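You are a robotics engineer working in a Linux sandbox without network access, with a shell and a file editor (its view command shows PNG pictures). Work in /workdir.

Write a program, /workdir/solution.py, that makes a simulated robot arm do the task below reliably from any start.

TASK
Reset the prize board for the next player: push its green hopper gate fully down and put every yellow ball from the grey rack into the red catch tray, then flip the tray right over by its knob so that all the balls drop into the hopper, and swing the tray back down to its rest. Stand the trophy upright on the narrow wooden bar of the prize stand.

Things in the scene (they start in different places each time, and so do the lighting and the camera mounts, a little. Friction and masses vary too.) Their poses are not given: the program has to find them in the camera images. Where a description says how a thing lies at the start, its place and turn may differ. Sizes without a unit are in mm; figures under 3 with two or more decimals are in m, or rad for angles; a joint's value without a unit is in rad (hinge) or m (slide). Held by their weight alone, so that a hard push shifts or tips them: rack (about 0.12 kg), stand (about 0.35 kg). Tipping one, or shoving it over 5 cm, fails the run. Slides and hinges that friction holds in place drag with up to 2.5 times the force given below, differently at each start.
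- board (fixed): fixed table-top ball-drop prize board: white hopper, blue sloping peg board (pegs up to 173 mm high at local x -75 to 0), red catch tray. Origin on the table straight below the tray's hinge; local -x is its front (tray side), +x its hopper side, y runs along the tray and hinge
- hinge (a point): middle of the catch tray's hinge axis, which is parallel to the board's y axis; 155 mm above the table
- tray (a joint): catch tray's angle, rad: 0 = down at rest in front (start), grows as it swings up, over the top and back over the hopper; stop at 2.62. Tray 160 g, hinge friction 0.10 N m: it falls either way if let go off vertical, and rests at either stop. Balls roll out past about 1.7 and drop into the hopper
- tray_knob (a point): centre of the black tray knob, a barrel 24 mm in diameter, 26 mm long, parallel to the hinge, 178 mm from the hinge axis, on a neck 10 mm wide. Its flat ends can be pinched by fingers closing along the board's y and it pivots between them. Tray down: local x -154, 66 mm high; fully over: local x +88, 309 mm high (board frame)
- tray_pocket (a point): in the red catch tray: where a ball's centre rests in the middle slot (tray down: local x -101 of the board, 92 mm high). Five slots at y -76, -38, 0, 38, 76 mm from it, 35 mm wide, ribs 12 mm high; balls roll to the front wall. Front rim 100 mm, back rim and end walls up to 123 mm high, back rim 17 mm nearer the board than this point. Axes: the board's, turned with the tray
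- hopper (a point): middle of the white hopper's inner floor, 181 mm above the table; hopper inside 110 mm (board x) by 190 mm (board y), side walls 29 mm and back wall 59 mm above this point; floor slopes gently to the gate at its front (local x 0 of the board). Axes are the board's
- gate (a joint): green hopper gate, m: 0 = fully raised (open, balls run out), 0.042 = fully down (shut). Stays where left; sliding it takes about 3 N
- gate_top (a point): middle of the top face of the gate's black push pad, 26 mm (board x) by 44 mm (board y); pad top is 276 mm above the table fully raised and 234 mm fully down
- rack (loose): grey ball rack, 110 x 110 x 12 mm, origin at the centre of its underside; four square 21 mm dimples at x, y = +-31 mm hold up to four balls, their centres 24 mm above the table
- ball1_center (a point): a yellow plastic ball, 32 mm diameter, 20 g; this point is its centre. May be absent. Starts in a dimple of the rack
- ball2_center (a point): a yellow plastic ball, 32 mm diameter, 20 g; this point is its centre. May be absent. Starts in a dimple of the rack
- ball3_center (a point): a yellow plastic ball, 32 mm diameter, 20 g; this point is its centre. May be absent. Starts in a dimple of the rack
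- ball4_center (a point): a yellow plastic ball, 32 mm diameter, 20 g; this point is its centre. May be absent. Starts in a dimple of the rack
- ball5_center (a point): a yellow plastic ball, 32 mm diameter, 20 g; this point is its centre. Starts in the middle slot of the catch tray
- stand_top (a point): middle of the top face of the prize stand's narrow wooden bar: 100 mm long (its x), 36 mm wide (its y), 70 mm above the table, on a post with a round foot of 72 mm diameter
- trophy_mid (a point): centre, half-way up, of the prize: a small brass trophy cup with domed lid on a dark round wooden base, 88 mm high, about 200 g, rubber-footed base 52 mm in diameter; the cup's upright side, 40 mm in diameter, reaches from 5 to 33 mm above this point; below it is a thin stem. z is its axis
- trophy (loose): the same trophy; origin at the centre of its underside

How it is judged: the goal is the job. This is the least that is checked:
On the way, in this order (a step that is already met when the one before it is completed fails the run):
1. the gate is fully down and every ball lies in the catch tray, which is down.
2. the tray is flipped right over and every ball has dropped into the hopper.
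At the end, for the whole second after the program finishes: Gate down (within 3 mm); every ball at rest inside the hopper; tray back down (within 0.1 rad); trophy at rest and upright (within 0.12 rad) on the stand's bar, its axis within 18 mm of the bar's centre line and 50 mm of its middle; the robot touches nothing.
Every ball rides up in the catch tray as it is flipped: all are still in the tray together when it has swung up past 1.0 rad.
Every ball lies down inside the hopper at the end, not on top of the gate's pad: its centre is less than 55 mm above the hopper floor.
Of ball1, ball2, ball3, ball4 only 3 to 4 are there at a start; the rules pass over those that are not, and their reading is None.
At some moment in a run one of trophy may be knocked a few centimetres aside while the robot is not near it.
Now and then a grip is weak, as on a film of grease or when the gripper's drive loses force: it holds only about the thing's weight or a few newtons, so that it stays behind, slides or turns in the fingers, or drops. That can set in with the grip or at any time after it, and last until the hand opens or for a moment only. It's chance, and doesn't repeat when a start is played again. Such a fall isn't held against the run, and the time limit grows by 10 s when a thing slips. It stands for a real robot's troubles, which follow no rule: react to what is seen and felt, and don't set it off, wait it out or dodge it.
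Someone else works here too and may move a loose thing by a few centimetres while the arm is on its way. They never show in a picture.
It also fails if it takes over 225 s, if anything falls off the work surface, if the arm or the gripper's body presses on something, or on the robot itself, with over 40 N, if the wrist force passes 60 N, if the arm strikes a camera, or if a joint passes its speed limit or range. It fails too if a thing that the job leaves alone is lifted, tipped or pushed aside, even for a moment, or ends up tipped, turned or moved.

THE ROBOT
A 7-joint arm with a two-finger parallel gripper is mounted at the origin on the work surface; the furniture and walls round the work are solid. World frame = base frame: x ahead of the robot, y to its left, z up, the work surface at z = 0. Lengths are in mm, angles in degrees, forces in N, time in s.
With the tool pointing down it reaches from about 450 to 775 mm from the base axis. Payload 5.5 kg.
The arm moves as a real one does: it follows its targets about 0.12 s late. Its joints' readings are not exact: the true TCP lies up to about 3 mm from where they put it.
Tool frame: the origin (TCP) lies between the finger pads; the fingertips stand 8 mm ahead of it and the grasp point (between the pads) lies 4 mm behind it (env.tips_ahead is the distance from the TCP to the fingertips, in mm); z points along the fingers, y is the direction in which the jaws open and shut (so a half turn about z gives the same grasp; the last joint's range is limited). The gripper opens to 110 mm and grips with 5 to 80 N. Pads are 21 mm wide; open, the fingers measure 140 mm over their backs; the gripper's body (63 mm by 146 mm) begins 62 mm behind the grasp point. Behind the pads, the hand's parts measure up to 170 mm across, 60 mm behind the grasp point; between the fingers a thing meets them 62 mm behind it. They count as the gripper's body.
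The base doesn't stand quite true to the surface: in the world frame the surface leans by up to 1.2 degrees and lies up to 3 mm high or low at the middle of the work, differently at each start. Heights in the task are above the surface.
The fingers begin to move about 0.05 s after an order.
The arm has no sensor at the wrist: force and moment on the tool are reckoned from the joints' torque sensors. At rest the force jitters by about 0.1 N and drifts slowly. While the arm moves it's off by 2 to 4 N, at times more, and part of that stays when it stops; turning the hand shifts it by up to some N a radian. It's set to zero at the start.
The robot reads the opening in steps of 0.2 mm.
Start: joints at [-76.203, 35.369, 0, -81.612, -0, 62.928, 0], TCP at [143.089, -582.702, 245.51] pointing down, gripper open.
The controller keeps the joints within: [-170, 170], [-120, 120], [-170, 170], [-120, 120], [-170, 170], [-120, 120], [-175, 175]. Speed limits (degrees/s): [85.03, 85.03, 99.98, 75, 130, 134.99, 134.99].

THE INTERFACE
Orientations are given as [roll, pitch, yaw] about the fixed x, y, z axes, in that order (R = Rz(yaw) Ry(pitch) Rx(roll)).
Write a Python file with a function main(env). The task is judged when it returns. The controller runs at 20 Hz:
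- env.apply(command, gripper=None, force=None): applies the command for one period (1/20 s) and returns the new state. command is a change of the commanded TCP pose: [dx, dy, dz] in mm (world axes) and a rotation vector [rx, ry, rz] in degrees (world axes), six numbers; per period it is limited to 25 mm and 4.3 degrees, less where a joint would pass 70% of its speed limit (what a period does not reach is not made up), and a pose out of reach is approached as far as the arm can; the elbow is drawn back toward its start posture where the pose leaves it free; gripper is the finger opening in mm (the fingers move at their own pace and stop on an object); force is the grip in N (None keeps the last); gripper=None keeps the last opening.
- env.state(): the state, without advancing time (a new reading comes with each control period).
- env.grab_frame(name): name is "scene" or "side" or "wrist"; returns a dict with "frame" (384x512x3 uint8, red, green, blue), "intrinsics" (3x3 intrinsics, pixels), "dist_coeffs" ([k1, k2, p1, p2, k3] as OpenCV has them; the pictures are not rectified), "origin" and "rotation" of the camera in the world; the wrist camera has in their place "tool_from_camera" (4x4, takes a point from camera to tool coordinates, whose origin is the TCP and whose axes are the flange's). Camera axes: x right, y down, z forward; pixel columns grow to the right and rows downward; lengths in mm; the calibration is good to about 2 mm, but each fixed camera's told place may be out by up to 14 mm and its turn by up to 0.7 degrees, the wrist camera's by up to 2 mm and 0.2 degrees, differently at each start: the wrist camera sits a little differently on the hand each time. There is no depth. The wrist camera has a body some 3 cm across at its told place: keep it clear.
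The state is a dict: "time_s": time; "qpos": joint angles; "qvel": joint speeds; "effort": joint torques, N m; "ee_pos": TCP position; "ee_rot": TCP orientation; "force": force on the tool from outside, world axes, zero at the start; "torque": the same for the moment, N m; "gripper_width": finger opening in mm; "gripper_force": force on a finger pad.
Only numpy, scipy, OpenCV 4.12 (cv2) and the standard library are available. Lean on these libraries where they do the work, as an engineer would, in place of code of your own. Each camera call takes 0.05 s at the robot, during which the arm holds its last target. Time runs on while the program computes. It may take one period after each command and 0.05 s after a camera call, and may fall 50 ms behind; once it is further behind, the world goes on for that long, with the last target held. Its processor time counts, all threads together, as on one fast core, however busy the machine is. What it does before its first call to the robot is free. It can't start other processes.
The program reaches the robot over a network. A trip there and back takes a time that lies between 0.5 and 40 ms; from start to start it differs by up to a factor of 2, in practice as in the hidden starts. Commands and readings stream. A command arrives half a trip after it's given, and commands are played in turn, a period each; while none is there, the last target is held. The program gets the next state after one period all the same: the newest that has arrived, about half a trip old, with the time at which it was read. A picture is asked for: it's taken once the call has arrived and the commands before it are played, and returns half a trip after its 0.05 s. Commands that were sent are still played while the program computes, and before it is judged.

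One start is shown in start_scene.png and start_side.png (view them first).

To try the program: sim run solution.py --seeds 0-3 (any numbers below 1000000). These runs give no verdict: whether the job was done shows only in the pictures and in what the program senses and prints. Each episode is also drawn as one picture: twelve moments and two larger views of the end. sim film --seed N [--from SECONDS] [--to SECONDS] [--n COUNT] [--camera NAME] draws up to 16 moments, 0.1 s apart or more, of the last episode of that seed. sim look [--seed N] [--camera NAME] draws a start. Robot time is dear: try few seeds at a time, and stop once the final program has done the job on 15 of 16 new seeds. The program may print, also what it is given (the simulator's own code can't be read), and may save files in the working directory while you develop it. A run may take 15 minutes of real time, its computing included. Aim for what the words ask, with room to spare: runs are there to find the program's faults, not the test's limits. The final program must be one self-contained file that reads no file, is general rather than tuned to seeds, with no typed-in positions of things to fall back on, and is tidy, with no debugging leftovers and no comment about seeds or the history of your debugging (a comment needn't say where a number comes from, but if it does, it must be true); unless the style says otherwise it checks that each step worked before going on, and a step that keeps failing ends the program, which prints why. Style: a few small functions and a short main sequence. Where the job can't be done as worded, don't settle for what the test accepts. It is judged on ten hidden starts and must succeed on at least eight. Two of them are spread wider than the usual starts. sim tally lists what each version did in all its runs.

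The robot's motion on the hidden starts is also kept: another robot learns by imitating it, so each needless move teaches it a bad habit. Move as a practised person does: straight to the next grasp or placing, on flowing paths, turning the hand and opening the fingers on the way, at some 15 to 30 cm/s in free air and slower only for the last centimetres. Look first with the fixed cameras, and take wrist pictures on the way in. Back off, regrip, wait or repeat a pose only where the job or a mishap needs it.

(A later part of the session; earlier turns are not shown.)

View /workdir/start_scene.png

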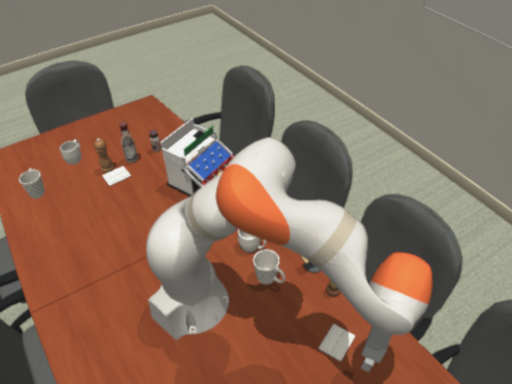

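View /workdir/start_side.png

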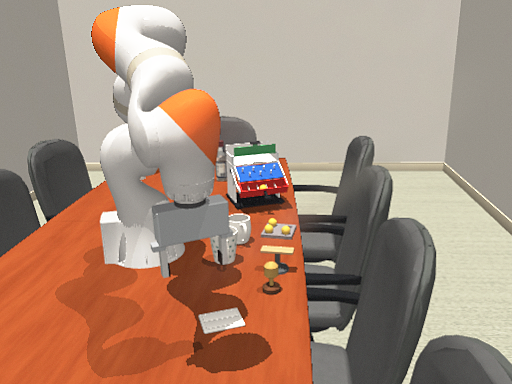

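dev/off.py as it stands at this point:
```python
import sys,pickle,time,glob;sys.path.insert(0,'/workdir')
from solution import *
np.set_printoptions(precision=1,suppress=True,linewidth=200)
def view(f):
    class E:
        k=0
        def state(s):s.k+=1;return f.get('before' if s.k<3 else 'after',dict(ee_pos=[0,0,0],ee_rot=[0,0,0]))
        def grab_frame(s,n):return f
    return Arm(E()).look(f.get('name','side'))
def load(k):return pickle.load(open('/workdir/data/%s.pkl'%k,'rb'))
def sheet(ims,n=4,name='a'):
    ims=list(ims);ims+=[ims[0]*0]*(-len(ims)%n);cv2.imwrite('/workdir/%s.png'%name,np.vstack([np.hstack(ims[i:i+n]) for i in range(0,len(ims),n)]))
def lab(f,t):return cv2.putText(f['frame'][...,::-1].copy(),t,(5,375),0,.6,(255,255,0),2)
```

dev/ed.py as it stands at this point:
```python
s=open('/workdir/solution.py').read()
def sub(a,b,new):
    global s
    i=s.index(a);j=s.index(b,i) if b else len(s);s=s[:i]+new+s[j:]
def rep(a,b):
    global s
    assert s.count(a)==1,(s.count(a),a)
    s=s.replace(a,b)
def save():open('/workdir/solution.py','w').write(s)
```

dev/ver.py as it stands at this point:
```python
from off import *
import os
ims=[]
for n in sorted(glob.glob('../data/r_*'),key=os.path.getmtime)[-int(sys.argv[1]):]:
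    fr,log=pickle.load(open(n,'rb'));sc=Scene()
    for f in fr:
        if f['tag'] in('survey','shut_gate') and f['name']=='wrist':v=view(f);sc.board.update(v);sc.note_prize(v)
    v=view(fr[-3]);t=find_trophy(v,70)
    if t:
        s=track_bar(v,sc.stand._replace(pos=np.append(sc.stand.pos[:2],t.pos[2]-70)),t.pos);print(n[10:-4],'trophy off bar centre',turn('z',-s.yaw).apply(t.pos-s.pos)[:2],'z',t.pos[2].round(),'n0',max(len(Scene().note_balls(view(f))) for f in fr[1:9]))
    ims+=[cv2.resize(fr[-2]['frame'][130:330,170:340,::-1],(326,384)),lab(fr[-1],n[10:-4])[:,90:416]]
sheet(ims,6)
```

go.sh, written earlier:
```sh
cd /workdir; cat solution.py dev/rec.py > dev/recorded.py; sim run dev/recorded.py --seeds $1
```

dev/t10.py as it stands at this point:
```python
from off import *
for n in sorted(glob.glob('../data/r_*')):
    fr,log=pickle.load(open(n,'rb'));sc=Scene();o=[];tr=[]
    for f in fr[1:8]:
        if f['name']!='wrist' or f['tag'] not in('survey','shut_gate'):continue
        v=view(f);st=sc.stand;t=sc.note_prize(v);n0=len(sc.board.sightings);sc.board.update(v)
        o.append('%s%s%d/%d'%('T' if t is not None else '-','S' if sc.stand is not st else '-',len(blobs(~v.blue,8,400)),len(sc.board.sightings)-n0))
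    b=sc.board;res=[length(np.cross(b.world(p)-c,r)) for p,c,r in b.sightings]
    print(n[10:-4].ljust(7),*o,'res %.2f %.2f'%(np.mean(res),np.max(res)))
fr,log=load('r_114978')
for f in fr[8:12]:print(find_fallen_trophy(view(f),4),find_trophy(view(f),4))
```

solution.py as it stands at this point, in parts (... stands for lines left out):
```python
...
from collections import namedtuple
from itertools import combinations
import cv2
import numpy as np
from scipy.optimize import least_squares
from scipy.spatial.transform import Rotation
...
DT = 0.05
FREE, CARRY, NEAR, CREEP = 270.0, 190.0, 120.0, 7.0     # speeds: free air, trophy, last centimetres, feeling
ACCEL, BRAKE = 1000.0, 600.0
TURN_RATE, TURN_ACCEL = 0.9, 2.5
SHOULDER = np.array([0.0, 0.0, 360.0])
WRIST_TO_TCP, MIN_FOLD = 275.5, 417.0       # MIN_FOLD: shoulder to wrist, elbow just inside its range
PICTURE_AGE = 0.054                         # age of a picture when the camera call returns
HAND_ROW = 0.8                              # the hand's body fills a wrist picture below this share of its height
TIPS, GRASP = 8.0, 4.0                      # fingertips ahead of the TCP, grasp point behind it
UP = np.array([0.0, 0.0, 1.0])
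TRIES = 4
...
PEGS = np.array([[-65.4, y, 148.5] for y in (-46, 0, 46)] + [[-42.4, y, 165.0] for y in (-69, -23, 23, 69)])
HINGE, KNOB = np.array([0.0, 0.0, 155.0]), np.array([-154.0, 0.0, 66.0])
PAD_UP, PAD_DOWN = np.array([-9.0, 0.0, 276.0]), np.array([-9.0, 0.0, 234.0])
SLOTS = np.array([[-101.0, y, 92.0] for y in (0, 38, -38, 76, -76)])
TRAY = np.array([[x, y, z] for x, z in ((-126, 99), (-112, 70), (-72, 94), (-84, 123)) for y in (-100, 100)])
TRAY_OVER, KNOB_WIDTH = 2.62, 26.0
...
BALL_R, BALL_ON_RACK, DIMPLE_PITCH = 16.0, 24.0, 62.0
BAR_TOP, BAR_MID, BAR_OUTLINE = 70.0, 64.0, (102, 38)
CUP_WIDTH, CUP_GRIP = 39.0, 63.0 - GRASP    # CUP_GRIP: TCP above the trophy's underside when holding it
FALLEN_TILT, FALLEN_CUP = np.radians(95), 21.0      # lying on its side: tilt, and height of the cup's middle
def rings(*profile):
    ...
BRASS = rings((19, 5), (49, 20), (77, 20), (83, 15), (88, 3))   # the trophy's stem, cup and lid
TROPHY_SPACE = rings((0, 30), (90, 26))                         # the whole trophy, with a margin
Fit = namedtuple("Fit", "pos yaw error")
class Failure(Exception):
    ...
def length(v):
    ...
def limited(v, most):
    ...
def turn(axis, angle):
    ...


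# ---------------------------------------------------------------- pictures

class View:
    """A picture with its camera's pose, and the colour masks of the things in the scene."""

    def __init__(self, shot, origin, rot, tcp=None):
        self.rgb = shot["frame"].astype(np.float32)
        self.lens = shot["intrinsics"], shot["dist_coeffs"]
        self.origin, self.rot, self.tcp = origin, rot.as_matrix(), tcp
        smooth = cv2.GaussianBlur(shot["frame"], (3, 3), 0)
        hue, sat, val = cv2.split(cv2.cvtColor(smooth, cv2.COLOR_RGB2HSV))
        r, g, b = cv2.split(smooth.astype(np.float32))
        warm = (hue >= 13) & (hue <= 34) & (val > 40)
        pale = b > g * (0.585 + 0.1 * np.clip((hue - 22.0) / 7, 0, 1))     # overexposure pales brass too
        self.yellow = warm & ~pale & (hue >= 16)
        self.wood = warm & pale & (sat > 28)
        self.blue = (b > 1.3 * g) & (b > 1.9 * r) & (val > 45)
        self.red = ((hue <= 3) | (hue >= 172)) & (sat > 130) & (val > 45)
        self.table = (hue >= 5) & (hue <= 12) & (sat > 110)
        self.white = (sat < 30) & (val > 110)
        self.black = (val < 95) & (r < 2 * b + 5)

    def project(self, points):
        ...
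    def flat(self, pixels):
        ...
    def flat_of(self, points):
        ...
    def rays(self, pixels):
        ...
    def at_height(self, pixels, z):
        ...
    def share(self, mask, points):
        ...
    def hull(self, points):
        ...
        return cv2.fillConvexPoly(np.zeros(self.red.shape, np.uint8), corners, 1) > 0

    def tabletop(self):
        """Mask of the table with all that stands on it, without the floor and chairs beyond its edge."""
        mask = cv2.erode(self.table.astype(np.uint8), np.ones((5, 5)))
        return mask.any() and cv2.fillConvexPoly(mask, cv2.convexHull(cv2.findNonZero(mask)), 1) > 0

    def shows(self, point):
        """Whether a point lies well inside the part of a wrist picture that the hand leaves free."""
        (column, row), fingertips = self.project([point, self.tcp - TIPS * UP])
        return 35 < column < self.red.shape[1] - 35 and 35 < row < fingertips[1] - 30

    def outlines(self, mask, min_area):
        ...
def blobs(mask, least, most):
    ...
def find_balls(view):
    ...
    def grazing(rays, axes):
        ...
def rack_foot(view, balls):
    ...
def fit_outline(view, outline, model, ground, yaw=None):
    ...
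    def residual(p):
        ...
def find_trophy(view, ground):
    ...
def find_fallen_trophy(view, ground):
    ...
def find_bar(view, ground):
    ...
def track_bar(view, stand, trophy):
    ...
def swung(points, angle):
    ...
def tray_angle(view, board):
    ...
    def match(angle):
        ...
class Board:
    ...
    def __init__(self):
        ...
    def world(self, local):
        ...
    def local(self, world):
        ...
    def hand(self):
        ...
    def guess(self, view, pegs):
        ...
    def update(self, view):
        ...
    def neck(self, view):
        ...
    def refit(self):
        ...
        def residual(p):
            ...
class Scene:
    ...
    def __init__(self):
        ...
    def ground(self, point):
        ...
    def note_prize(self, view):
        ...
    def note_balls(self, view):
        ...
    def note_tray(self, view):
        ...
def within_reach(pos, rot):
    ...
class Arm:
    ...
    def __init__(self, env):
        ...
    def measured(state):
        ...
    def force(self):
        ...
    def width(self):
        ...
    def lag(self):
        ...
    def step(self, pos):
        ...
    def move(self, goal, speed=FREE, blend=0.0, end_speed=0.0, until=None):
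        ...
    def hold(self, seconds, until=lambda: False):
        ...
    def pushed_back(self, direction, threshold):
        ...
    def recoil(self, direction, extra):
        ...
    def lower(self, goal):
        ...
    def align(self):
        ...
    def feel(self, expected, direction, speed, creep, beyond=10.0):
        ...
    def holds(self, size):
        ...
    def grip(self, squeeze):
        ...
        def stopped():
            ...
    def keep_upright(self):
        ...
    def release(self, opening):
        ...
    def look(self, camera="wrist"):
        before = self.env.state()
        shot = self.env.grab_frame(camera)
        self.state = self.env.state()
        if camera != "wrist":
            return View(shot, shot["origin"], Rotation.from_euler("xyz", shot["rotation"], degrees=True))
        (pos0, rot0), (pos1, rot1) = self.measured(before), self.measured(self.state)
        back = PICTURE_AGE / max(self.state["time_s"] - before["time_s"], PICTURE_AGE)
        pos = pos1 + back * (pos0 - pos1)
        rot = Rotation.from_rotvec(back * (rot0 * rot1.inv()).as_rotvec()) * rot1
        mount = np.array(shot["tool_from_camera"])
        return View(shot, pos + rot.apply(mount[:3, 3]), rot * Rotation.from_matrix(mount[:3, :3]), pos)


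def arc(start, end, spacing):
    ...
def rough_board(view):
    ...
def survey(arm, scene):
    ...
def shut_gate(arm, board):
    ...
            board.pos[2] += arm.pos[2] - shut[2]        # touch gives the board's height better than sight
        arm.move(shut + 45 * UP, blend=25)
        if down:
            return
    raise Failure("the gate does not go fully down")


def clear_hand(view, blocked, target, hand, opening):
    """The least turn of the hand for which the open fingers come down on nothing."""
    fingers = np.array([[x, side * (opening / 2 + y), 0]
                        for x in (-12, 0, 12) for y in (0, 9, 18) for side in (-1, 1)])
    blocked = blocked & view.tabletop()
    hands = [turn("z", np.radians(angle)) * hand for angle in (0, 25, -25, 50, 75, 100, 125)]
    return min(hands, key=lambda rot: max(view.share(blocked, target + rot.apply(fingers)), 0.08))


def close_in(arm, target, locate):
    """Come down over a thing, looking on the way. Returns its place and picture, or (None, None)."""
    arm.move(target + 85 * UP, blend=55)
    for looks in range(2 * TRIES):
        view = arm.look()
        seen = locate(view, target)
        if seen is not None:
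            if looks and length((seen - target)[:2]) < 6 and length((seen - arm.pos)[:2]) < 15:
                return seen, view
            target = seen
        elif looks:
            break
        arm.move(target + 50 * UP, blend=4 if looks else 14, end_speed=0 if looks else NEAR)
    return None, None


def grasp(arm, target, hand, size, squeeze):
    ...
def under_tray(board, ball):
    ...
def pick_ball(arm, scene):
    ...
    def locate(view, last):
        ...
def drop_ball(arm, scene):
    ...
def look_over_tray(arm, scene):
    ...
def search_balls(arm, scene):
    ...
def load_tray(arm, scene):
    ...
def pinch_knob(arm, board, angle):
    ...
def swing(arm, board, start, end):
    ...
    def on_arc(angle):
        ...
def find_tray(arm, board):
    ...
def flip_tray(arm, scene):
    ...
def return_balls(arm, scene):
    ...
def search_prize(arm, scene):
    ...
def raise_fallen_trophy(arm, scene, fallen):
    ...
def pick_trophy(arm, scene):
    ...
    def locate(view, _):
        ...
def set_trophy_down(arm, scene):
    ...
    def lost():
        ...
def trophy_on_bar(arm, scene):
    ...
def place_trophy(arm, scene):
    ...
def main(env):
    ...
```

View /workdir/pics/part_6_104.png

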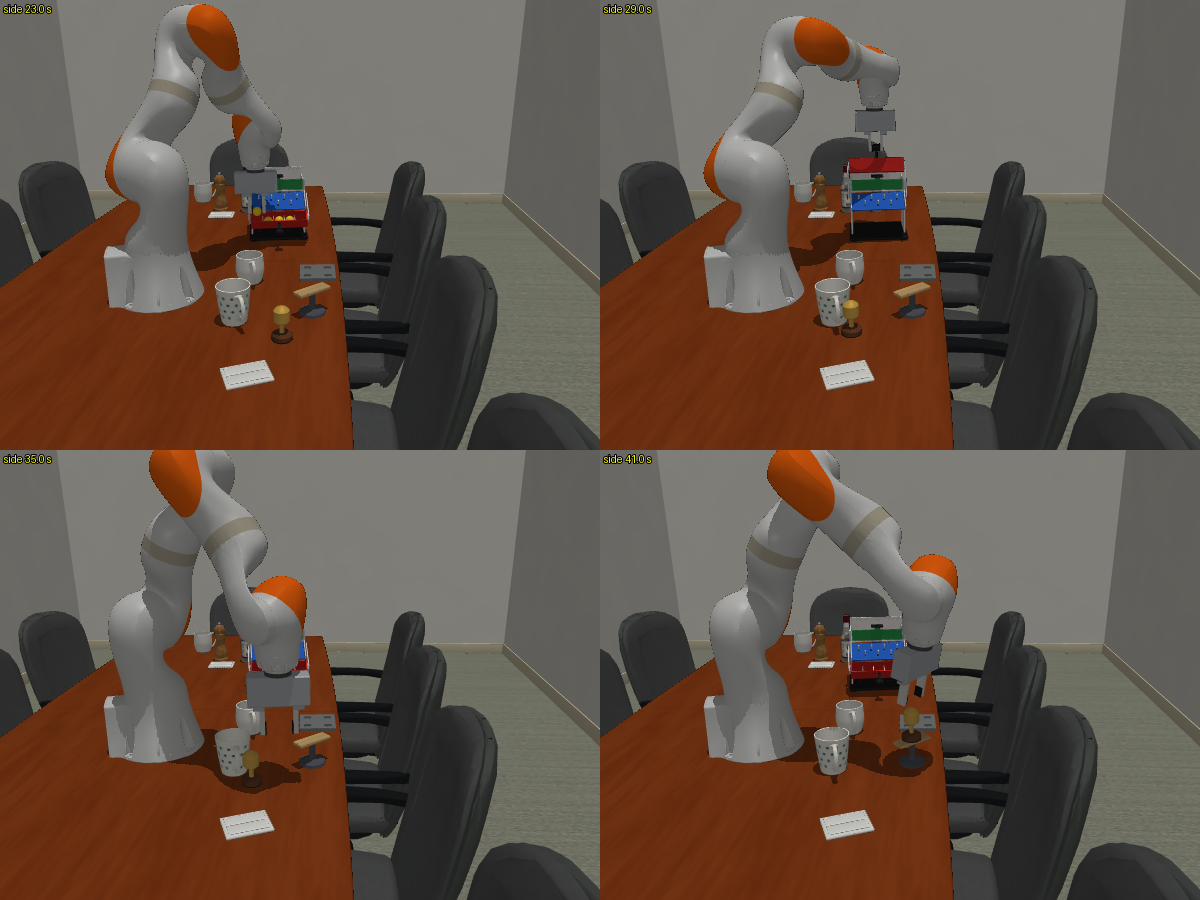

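```bash
cd /workdir/dev && python3 - <<'E'
from off import *
im=cv2.imread('../pics/part_6_104.png');print(im.shape)
c=[im[y+265:y+345,x+200:x+280] for y in(0,450) for x in(0,600)]
big=lambda x:cv2.resize(x,None,fx=5,fy=5,interpolation=cv2.INTER_CUBIC)
d=[np.clip(cv2.absdiff(c[i],c[j]).astype(int)*3,0,255).astype(np.uint8) for i,j in((0,1),(1,2),(1,3),(0,3))]
fr,log=load('r_131790')
w=[f for f in fr if f['tag']=='close_in'][-4:]
sheet([big(x) for x in c+d]+[cv2.resize(lab(f,'%.1f'%f['after']['time_s'])[:,64:448],(400,400)) for f in w],4)
E
```

View /workdir/a.png

```text
(900, 1200, 3)
```

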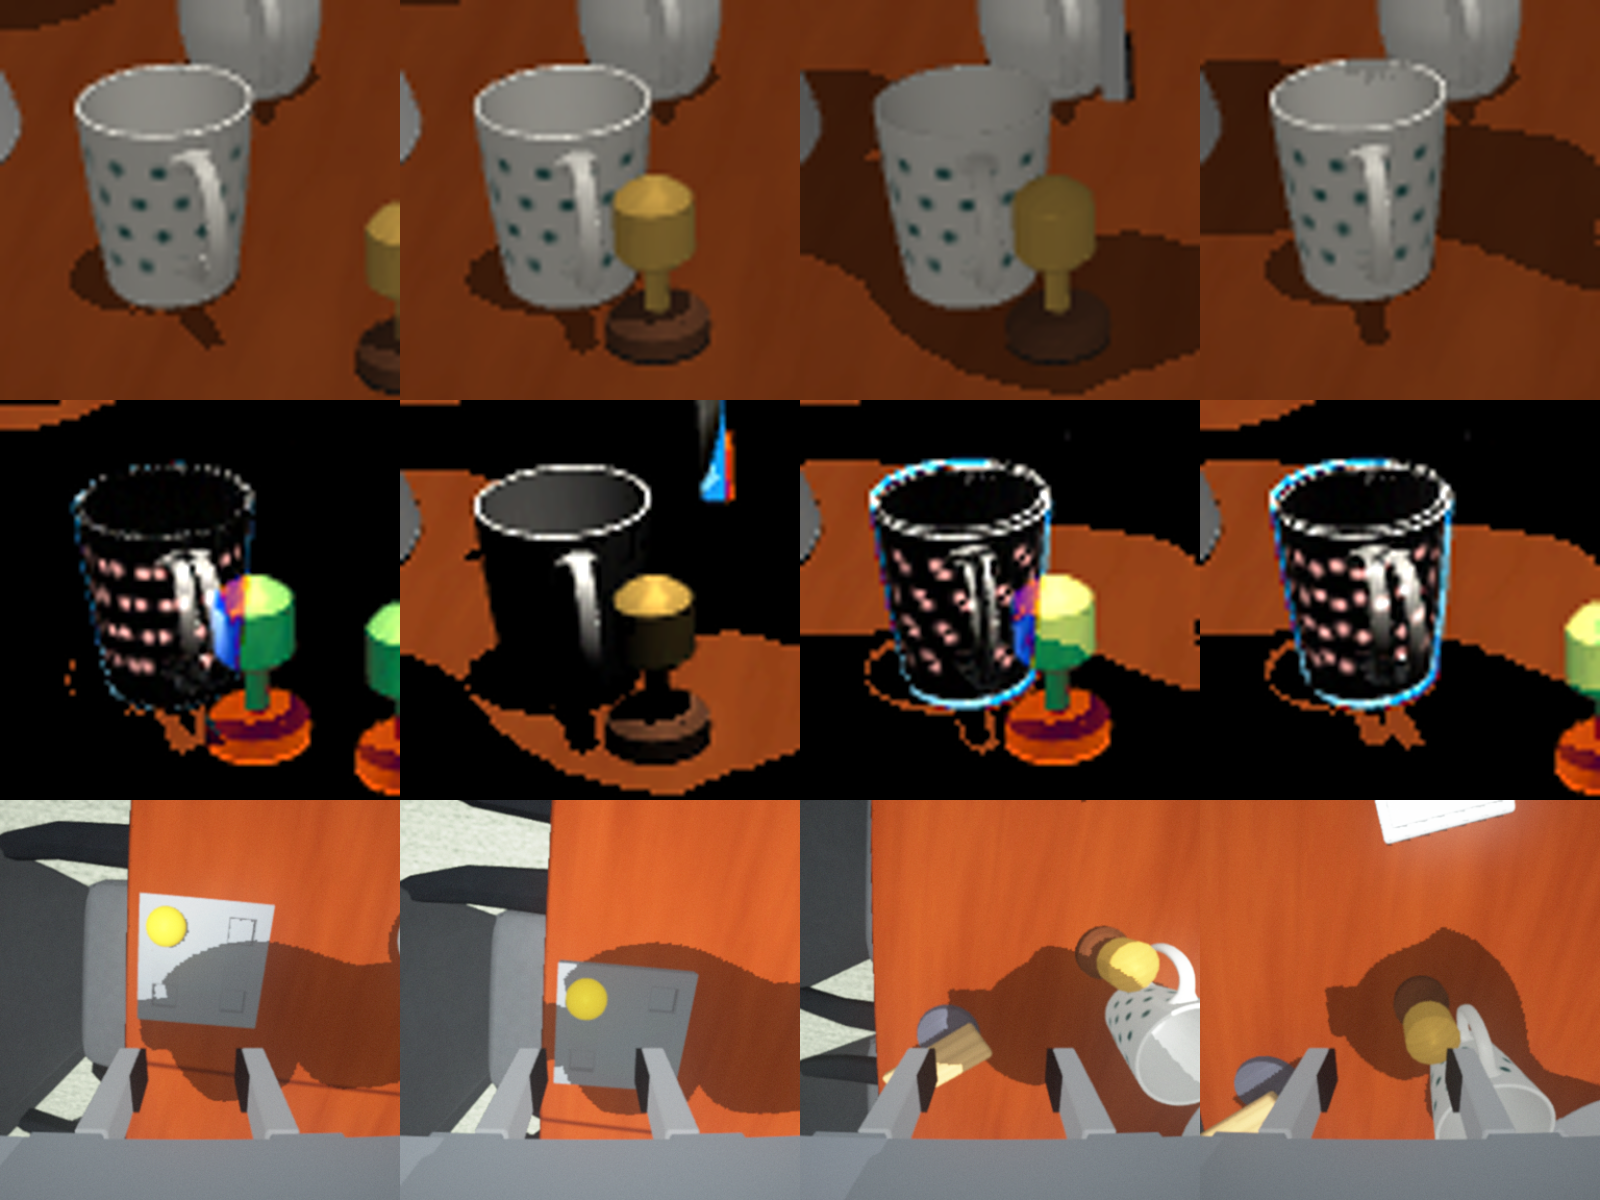

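```bash
cd /workdir/dev && python3 - <<'E'
from off import *
fr,log=load('r_131790')
w=[view(f) for f in fr if f['tag']=='close_in'][-2:]
t=find_trophy(w[-1],0).pos;print(t,[v.origin for v in w],[v.tcp for v in w])
print([l[3]['ee_rot'] for l in log if l[4].endswith('pick_trophy/grasp/grip/hold')][0], [l[3]['ee_rot'] for l in log if l[4].endswith('pick_trophy/close_in/move')][-1])
g=np.dstack(np.meshgrid(np.arange(-100,100,.5),-np.arange(-100,100,.5))).reshape(-1,2)
ims=[]
for v in w:
  for z in (50,70,90,110):
    px=v.project(t+np.insert(g,2,z,axis=1)).reshape(400,400,2).astype(np.float32)
    im=cv2.remap(v.rgb[...,::-1].astype(np.uint8),px,None,cv2.INTER_LINEAR)
    m=cv2.remap(v.white.astype(np.uint8),px,None,cv2.INTER_NEAREST);cv2.drawContours(im,cv2.findContours(m,0,1)[0],-1,(0,255,0))
    for r in (20,31,46):cv2.circle(im,(200,200),2*r,(255,0,0))
    ims.append(im)
sheet(ims,4)
E
```

View /workdir/a.png

```text
[ 231.7 -277.2   -3.6] [array([ 329.6, -336.9,  282.7]), array([ 254.6, -383.1,  245.9])] [array([ 344. , -253.5,  154.5]), array([ 262.4, -292.3,  122.2])]
[179.5 -11.3 133. ] [-176.9   -2.9   82.8]
```

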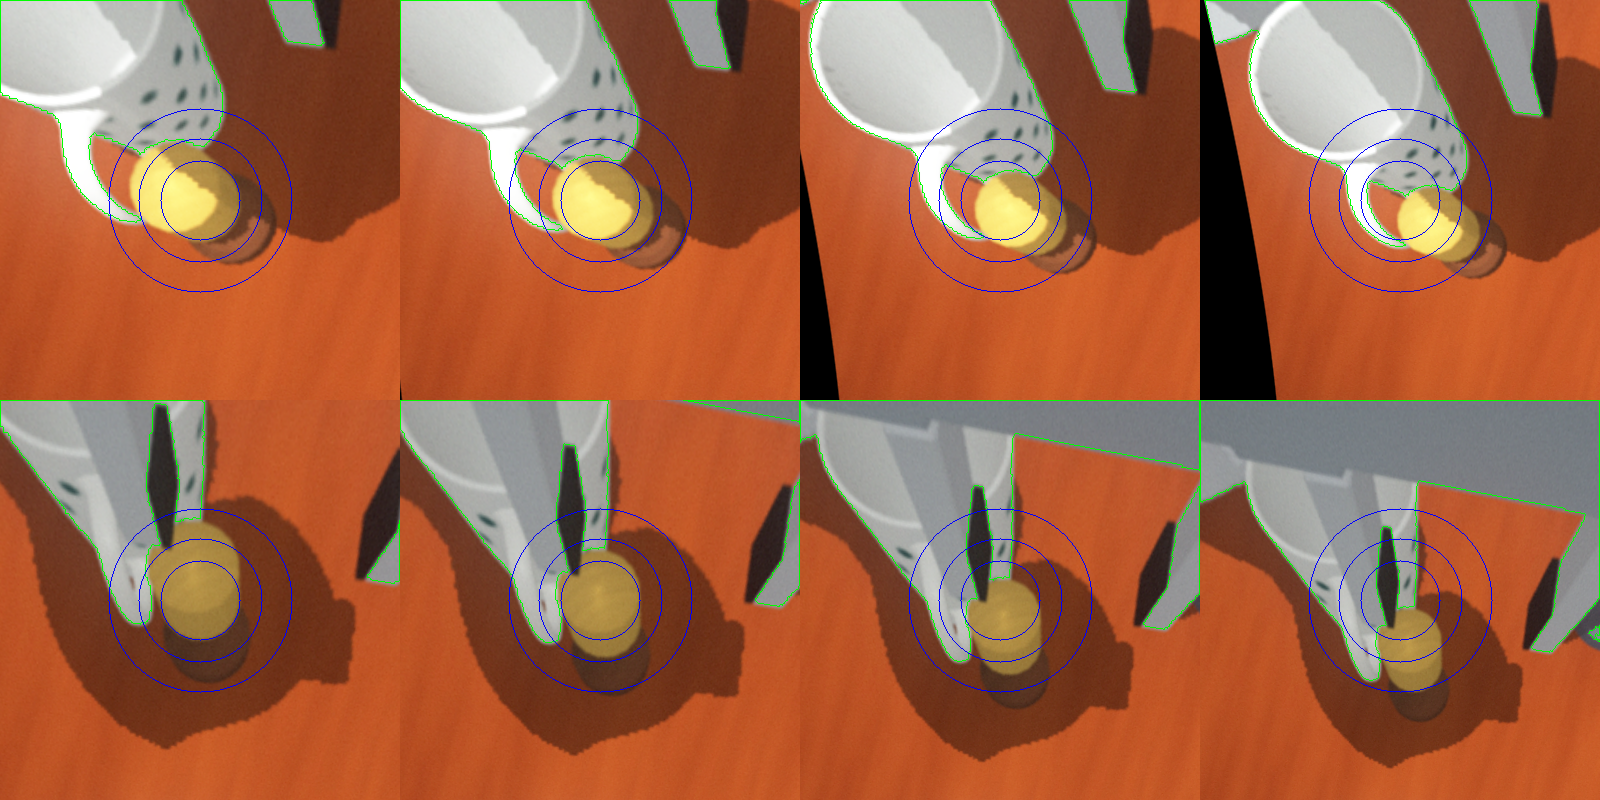

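```bash
cd /workdir/dev && python3 - <<'E'
from ed import *
sub('def clear_hand','def close_in','''def clear_hand(view, blocked, target, hand, opening):
    """The hand as given if its open fingers come down on nothing, else turned to where they have most room."""
    blocked = blocked & view.tabletop()

    def covered(angle, half_width):
        fingers = [[x, side * (opening / 2 + y), 0]
                   for x in np.linspace(-half_width, half_width, 7) for y in (0, 9, 18) for side in (-1, 1)]
        return view.share(blocked, target + (turn("z", angle) * hand).apply(fingers))

    if covered(0, 12) < 0.06:
        return hand
    best = min(np.radians(np.arange(-30, 131, 8)), key=lambda a: covered(a, 12) + covered(a, 22) + 0.02 * abs(a))
    return turn("z", best) * hand


''')
save()
E
python3 - <<'E'
from off import *
for n in sorted(glob.glob('../data/r_*')+glob.glob('../data/old/r_*')):
    fr,log=pickle.load(open(n,'rb'))
    w=[f for f in fr if f['tag']=='close_in']
    if not w:continue
    v=view(w[-1]);t=find_trophy(v,0)
    if not t:print(n,'none');continue
    yaw=w[-1]['after']['ee_rot'][2];hand=turn('z',np.radians(yaw))*turn('x',np.pi)
    blocked=v.white|(v.wood&~v.hull(t.pos+TROPHY_SPACE));t0=time.time()
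    h=clear_hand(v,blocked,t.pos+CUP_GRIP*UP,hand,62)
    print(n[-14:],t.pos,(h*hand.inv()).as_rotvec(degrees=True)[2].round(),round(time.time()-t0,3))
E
```

```text
d/r_102472.pkl [ 375.5 -238.7   -2.9] 0.0 0.011
d/r_103369.pkl [ 329.9 -368.8   -0.9] 114.0 0.044
d/r_109808.pkl [ 404.1 -342.9    3.4] 0.0 0.011
d/r_111569.pkl [ 440.1 -133.6    5.1] 0.0 0.01
d/r_114978.pkl [ 299.9 -419.8    5. ] 0.0 0.014
d/r_123229.pkl [ 288.5 -350.9   -7.8] 0.0 0.016
d/r_123336.pkl [ 324.6 -385.1   -2.8] 0.0 0.012
d/r_125064.pkl [ 422.4 -328.    -7.6] 0.0 0.011
d/r_126088.pkl [ 362.9 -343.2    2.7] 0.0 0.012
d/r_126690.pkl [ 312.1 -411.9    2.8] 0.0 0.014
d/r_129555.pkl [ 416.2 -277.1    0.2] 0.0 0.01
d/r_130069.pkl [ 360.6 -181.4   -7. ] 0.0 0.011
d/r_131467.pkl [ 427.1 -360.6    1.5] 0.0 0.013
d/r_135244.pkl [ 394.2 -241.     1.4] 0.0 0.012
d/r_136122.pkl [ 386.7 -287.6    7.4] 0.0 0.016
ld/r_86736.pkl [388.1 -67.2  -3.1] 0.0 0.016
../data/old/r_91501.pkl none
ld/r_94305.pkl [392.8 -83.8  -0.6] 0.0 0.013
a/r_108449.pkl [ 371.5 -260.3   -2.9] 42.0 0.048
a/r_113670.pkl [ 328.4 -194.    -1. ] 0.0 0.017
a/r_115572.pkl [ 464.9 -132.     1.5] 0.0 0.015
a/r_126843.pkl [ 407.2 -191.6    4.4] 0.0 0.016
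a/r_131790.pkl [ 231.7 -277.2   -3.6] 66.0 0.036
a/r_136333.pkl [ 384.  -162.6   -5. ] 0.0 0.014
```

```bash
cd /workdir/dev && python3 - <<'E'
from off import *
ims=[]
for n in ('../data/old/r_103369.pkl','../data/r_108449.pkl','../data/r_131790.pkl'):
    fr,log=pickle.load(open(n,'rb'))
    w=[f for f in fr if f['tag']=='close_in']
    v=view(w[-1]);t=find_trophy(v,0)
    yaw=w[-1]['after']['ee_rot'][2];hand=turn('z',np.radians(yaw))*turn('x',np.pi)
    blocked=v.white|(v.wood&~v.hull(t.pos+TROPHY_SPACE))
    h=clear_hand(v,blocked,t.pos+CUP_GRIP*UP,hand,62)
    im=w[-1]['frame'][...,::-1].copy();cv2.drawContours(im,cv2.findContours(blocked.astype(np.uint8),1,1)[0],-1,(0,255,0))
    F=[[x,s*(31+y),0] for x in(-12,0,12) for y in(0,9,18) for s in(-1,1)]
    for r,c in((hand,(0,0,255)),(h,(255,0,0))):
        for p in v.project(t.pos+CUP_GRIP*UP+r.apply(F)):cv2.circle(im,tuple(p.astype(int)),2,c,-1)
    print(yaw,[l[3]['ee_rot'] for l in log if l[4].endswith('pick_trophy/grasp/grip/hold')][:1])
    ims.append(im)
sheet(ims,3)
E
```

View /workdir/a.png

```text
81.37880153387843 [array([179.8,   1.1,  81.4])]
95.88314603055335 [array([179.7,  -0.2,  95.9])]
82.68514059671192 [array([179.5, -11.3, 133. ])]
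```

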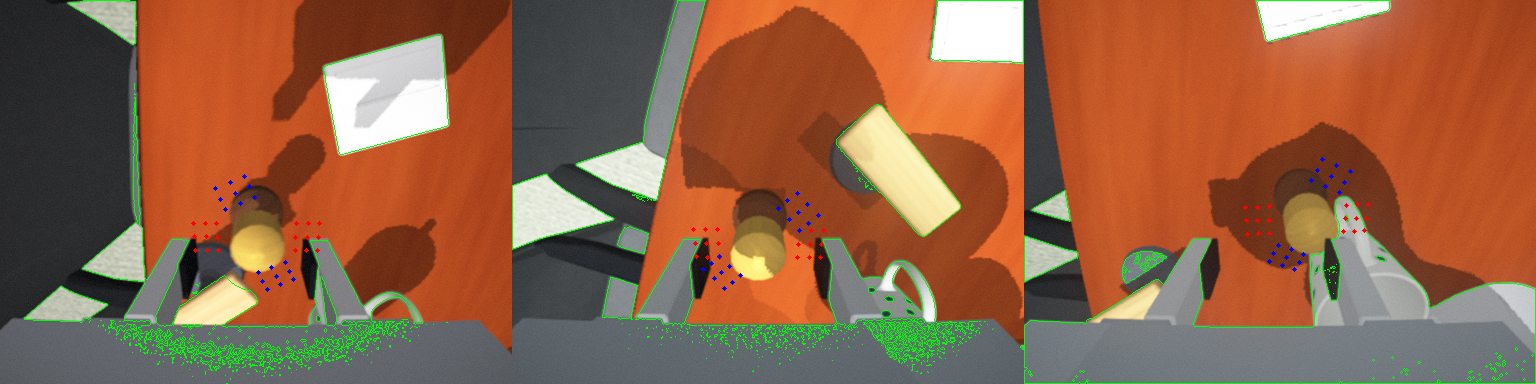

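```bash
cd /workdir/dev && python3 - <<'E'
from ed import *
rep('''origin, rot, tcp=None):''','''origin, rot, tcp=None, tool=None):''')
rep('''        self.origin, self.rot, self.tcp = origin, rot.as_matrix(), tcp
''','''        self.origin, self.rot, self.tcp, self.tool = origin, rot.as_matrix(), tcp, tool
''')
rep('''Rotation.from_matrix(mount[:3, :3]), pos)''','''Rotation.from_matrix(mount[:3, :3]), pos, rot)''')
rep('''    def shows(self, point):''','''    def fingers(self, opening):
        """Mask of the robot's own fingers in a wrist picture."""
        box = np.array([[x, opening / 2 + y, z] for x in (-13, 13) for y in (-2, 18) for z in (TIPS + 2, -55)])
        left, right = (self.hull(self.tcp + self.tool.apply(box * [1, side, 1])) for side in (-1, 1))
        return left | right

    def shows(self, point):''')
rep('''    blocked = blocked & view.tabletop()
''','''    blocked = blocked & view.tabletop() & ~view.fingers(opening)
''')
save()
E
python3 - <<'E'
from off import *
ims=[]
for n in sorted(glob.glob('../data/r_*')+glob.glob('../data/old/r_*')):
    fr,log=pickle.load(open(n,'rb'))
    w=[f for f in fr if f['tag']=='close_in']
    if not w:continue
    v=view(w[-1]);t=find_trophy(v,0)
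    if not t:print(n,'none');continue
    yaw=w[-1]['after']['ee_rot'][2];hand=turn('z',np.radians(yaw))*turn('x',np.pi)
    blocked=v.white|(v.wood&~v.hull(t.pos+TROPHY_SPACE));t0=time.time()
    h=clear_hand(v,blocked,t.pos+CUP_GRIP*UP,hand,62)
    print(n[-14:],t.pos,(h*hand.inv()).as_rotvec(degrees=True)[2].round(),round(time.time()-t0,3))
    if n[-10:-4] in('103369','108449','131790'):
      im=w[-1]['frame'][...,::-1].copy();cv2.drawContours(im,cv2.findContours(v.fingers(62).astype(np.uint8),1,1)[0],-1,(0,255,0))
      F=[[x,s*(31+y),0] for x in(-12,0,12) for y in(0,9,18) for s in(-1,1)]
      for p in v.project(t.pos+CUP_GRIP*UP+h.apply(F)):cv2.circle(im,tuple(p.astype(int)),2,(255,0,0),-1)
      ims.append(im)
sheet(ims,3)
E
```

View /workdir/a.png

```text
d/r_102472.pkl [ 375.5 -238.7   -2.9] 0.0 0.02
d/r_103369.pkl [ 329.9 -368.8   -0.9] 0.0 0.021
d/r_109808.pkl [ 404.1 -342.9    3.4] 0.0 0.017
d/r_111569.pkl [ 440.1 -133.6    5.1] 0.0 0.018
d/r_114978.pkl [ 299.9 -419.8    5. ] 0.0 0.022
d/r_123229.pkl [ 288.5 -350.9   -7.8] 0.0 0.025
d/r_123336.pkl [ 324.6 -385.1   -2.8] 0.0 0.02
d/r_125064.pkl [ 422.4 -328.    -7.6] 0.0 0.016
d/r_126088.pkl [ 362.9 -343.2    2.7] 0.0 0.021
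d/r_126690.pkl [ 312.1 -411.9    2.8] 0.0 0.021
d/r_129555.pkl [ 416.2 -277.1    0.2] 0.0 0.015
d/r_130069.pkl [ 360.6 -181.4   -7. ] 0.0 0.017
d/r_131467.pkl [ 427.1 -360.6    1.5] 0.0 0.016
d/r_135244.pkl [ 394.2 -241.     1.4] 0.0 0.016
d/r_136122.pkl [ 386.7 -287.6    7.4] 0.0 0.019
ld/r_86736.pkl [388.1 -67.2  -3.1] 0.0 0.019
../data/old/r_91501.pkl none
ld/r_94305.pkl [392.8 -83.8  -0.6] 0.0 0.019
a/r_108449.pkl [ 371.5 -260.3   -2.9] 0.0 0.02
a/r_113670.pkl [ 328.4 -194.    -1. ] 0.0 0.017
a/r_115572.pkl [ 464.9 -132.     1.5] 0.0 0.015
a/r_126843.pkl [ 407.2 -191.6    4.4] 0.0 0.013
a/r_131790.pkl [ 231.7 -277.2   -3.6] 66.0 0.054
a/r_136333.pkl [ 384.  -162.6   -5. ] 0.0 0.015
```

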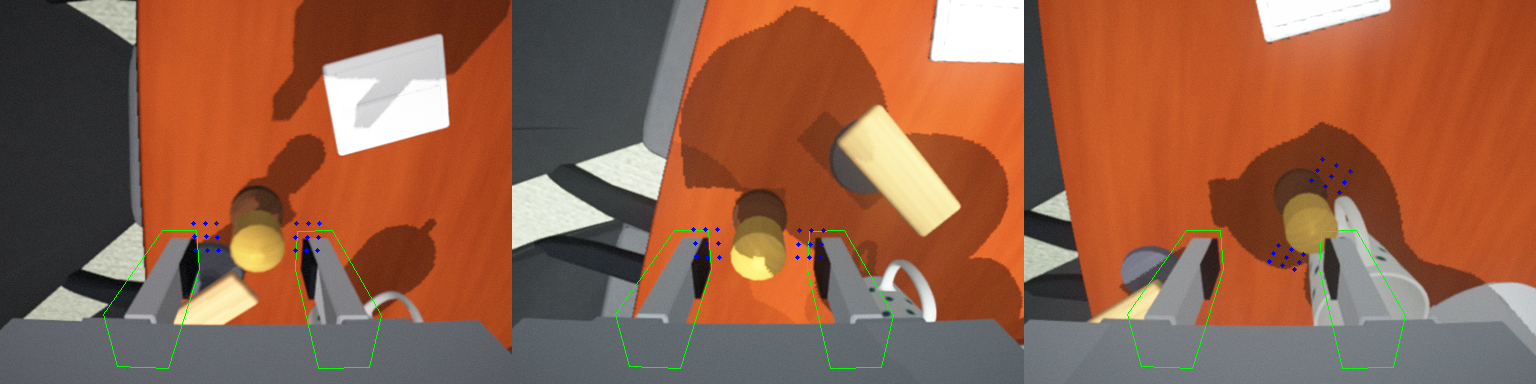

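```bash
cd /workdir/dev && python3 - <<'E'
from ed import *
rep('for x in (-13, 13) for y in (-2, 18) for z in (TIPS + 2, -55)','for x in (-11, 11) for y in (-1, 17) for z in (TIPS, -55)')
save()
E
python3 - <<'E'
from off import *
o=[]
for n in sorted(glob.glob('../data/r_*')+glob.glob('../data/old/r_*')):
    fr,log=pickle.load(open(n,'rb'))
    w=[f for f in fr if f['tag']=='close_in']
    v=view(w[-1]);t=find_trophy(v,0)
    if not t:continue
    yaw=w[-1]['after']['ee_rot'][2];hand=turn('z',np.radians(yaw))*turn('x',np.pi)
    h=clear_hand(v,v.white|(v.wood&~v.hull(t.pos+TROPHY_SPACE)),t.pos+CUP_GRIP*UP,hand,62)
    o.append(int((h*hand.inv()).as_rotvec(degrees=True)[2].round()))
print(o)
E
cd ..; sh dev/go.sh 104; sim tally | tail -2; cd dev; python3 ver.py 1
```

```text
seed 104: ran (46.68 s)
  peaks (forces smoothed over 0.04 s; joint_speed as a share of its limit): {'wrist_N': 27.55, 'joint_speed': 0.69}; upsets: ['trophy knocked at 23.9 s']
  printed:
    Done.
    rec 131790 ended at 41.2167 max|F| (32, 'return_balls/flip_tray/swing/feel/move') max q7 149.0 min q4 -119.0
seed 104 drawn, picture: /workdir/pics/film_50_104.png
1 run
version 17, dev/recorded.py: 1 runs, on seeds 104; peak wrist force 28 N, highest fall 41 mm, largest shift of a thing to be left alone 4 mm
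The program as it stands hasn't run.
131790 trophy off bar centre [-4.  -3.1] z 68.0 n0 3
Traceback (most recent call last):
  File "<stdin>", line 6, in <module>
IndexError: list index out of range
```

```bash
cd /workdir/dev && python3 - <<'E'
from off import *
o=[]
for n in sorted(glob.glob('../data/r_*')+glob.glob('../data/old/r_*')):
    fr,log=pickle.load(open(n,'rb'))
    w=[f for f in fr if f['tag']=='close_in']
    if not w:continue
    v=view(w[-1]);t=find_trophy(v,0)
    if not t:continue
    yaw=w[-1]['after']['ee_rot'][2];hand=turn('z',np.radians(yaw))*turn('x',np.pi)
    h=clear_hand(v,v.white|(v.wood&~v.hull(t.pos+TROPHY_SPACE)),t.pos+CUP_GRIP*UP,hand,62)
    o.append(int((h*hand.inv()).as_rotvec(degrees=True)[2].round()))
print(o)
E
cd ..; awk 'length>118{print FILENAME": "FNR}' solution.py; python3 -m pyflakes solution.py 2>&1 | head; sim run solution.py --seeds 200-203; sim tally | tail -2
```

```text
[0, 0, 0, 0, 0, 0, 0, 0, 0, 0, 0, 0, 0, 0, 0, 0, 0, 0, 0, 0, 0, 66, 0]
seed 200: ran (39.18 s)
  peaks (forces smoothed over 0.04 s; joint_speed as a share of its limit): {'wrist_N': 24.95, 'joint_speed': 0.48}
  printed:
    Done.
seed 201: ran (37.97 s)
  peaks (forces smoothed over 0.04 s; joint_speed as a share of its limit): {'wrist_N': 26.51, 'joint_speed': 0.43}
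  printed:
    Done.
seed 202: ran (36.33 s)
  peaks (forces smoothed over 0.04 s; joint_speed as a share of its limit): {'wrist_N': 27.8, 'joint_speed': 0.46}; upsets: ['trophy knocked at 17.0 s']
  printed:
    Done.
seed 203: stopped at 22.45 s: the force at the wrist passed 60 N (22.45 s)
  peaks (forces smoothed over 0.04 s; joint_speed as a share of its limit): {'wrist_N': 60.78, 'joint_speed': 0.46}; upsets: ['trophy knocked at 20.5 s']
  printed:
    A ball did not reach the tray; looking for it.
    A ball did not reach the tray; looking for it.
    A ball did not reach the tray; looking for it.
    A ball did not reach the tray; looking for it.
    A ball did not reach the tray; looking for it.
seed 200 drawn, picture: /workdir/pics/film_54_200.png
seed 201 drawn, picture: /workdir/pics/film_54_201.png
seed 202 drawn, picture: /workdir/pics/film_54_202.png
seed 203 drawn, picture: /workdir/pics/film_54_203.png
4 run
version 17, dev/recorded.py: 1 runs, on seeds 104; peak wrist force 28 N, highest fall 41 mm, largest shift of a thing to be left alone 4 mm
version 18, solution.py as it stands: 4 runs, on seeds 200-203; peak wrist force 61 N, highest fall 64 mm, largest shift of a thing to be left alone 1 mm
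```

View /workdir/pics/film_54_203.png

```bash
cd /workdir; sh dev/go.sh 203
```

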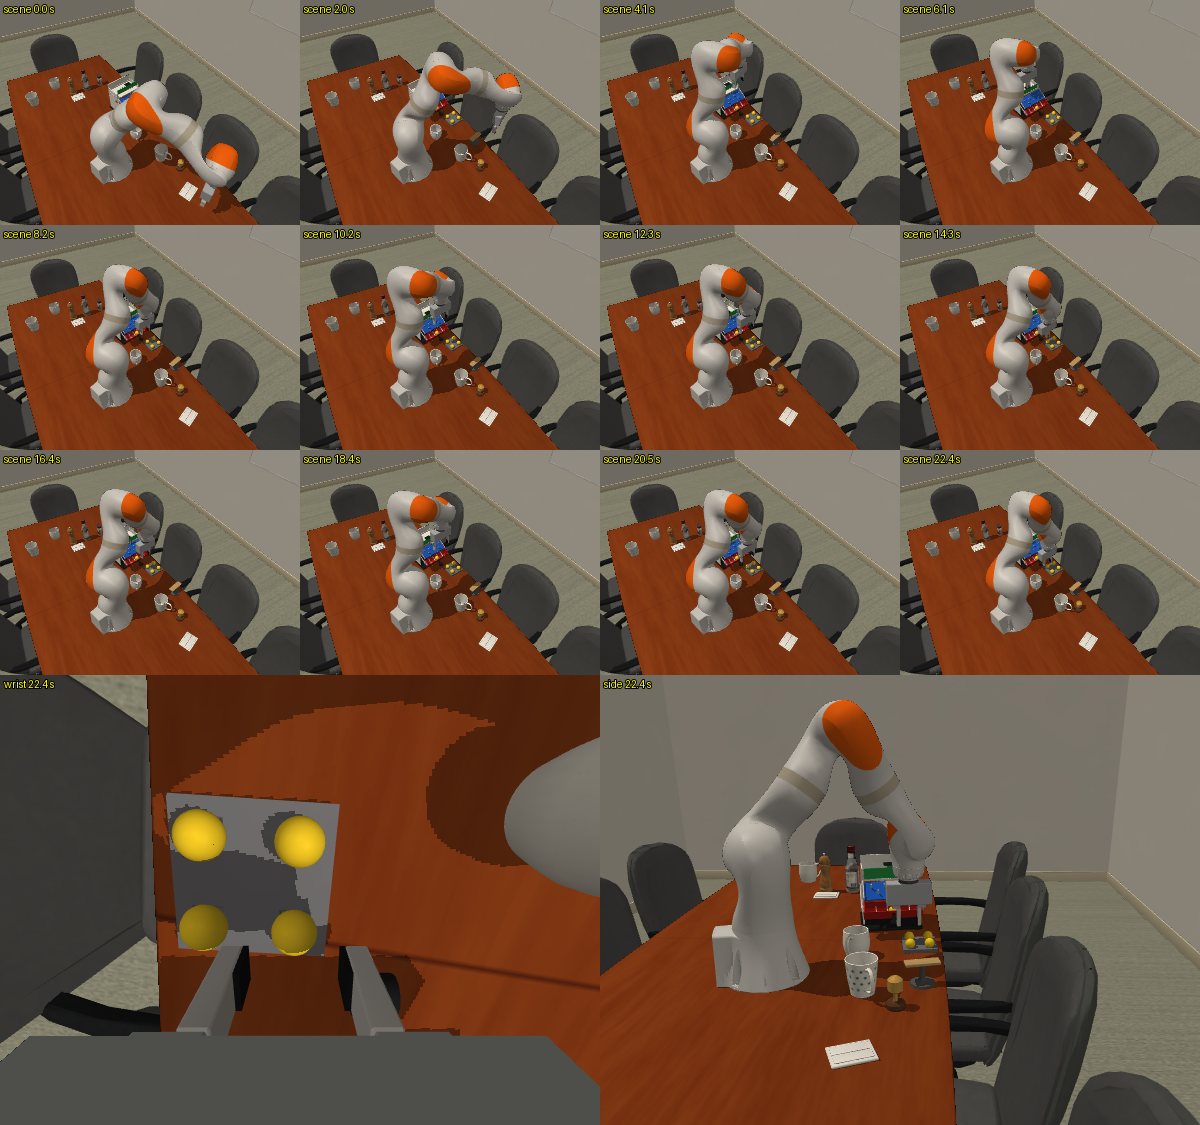

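```text
seed 203: stopped at 22.45 s: the force at the wrist passed 60 N (22.45 s)
  peaks (forces smoothed over 0.04 s; joint_speed as a share of its limit): {'wrist_N': 60.78, 'joint_speed': 0.46}; upsets: ['trophy knocked at 20.5 s']
  printed:
    A ball did not reach the tray; looking for it.
    A ball did not reach the tray; looking for it.
    A ball did not reach the tray; looking for it.
    A ball did not reach the tray; looking for it.
    A ball did not reach the tray; looking for it.
    rec 115722 ended at 22.4 max|F| (77, 'return_balls/load_tray/pick_ball/grasp/lower/recoil') max q7 136.0 min q4 -111.0
seed 203 drawn, picture: /workdir/pics/film_55_203.png
1 run
```

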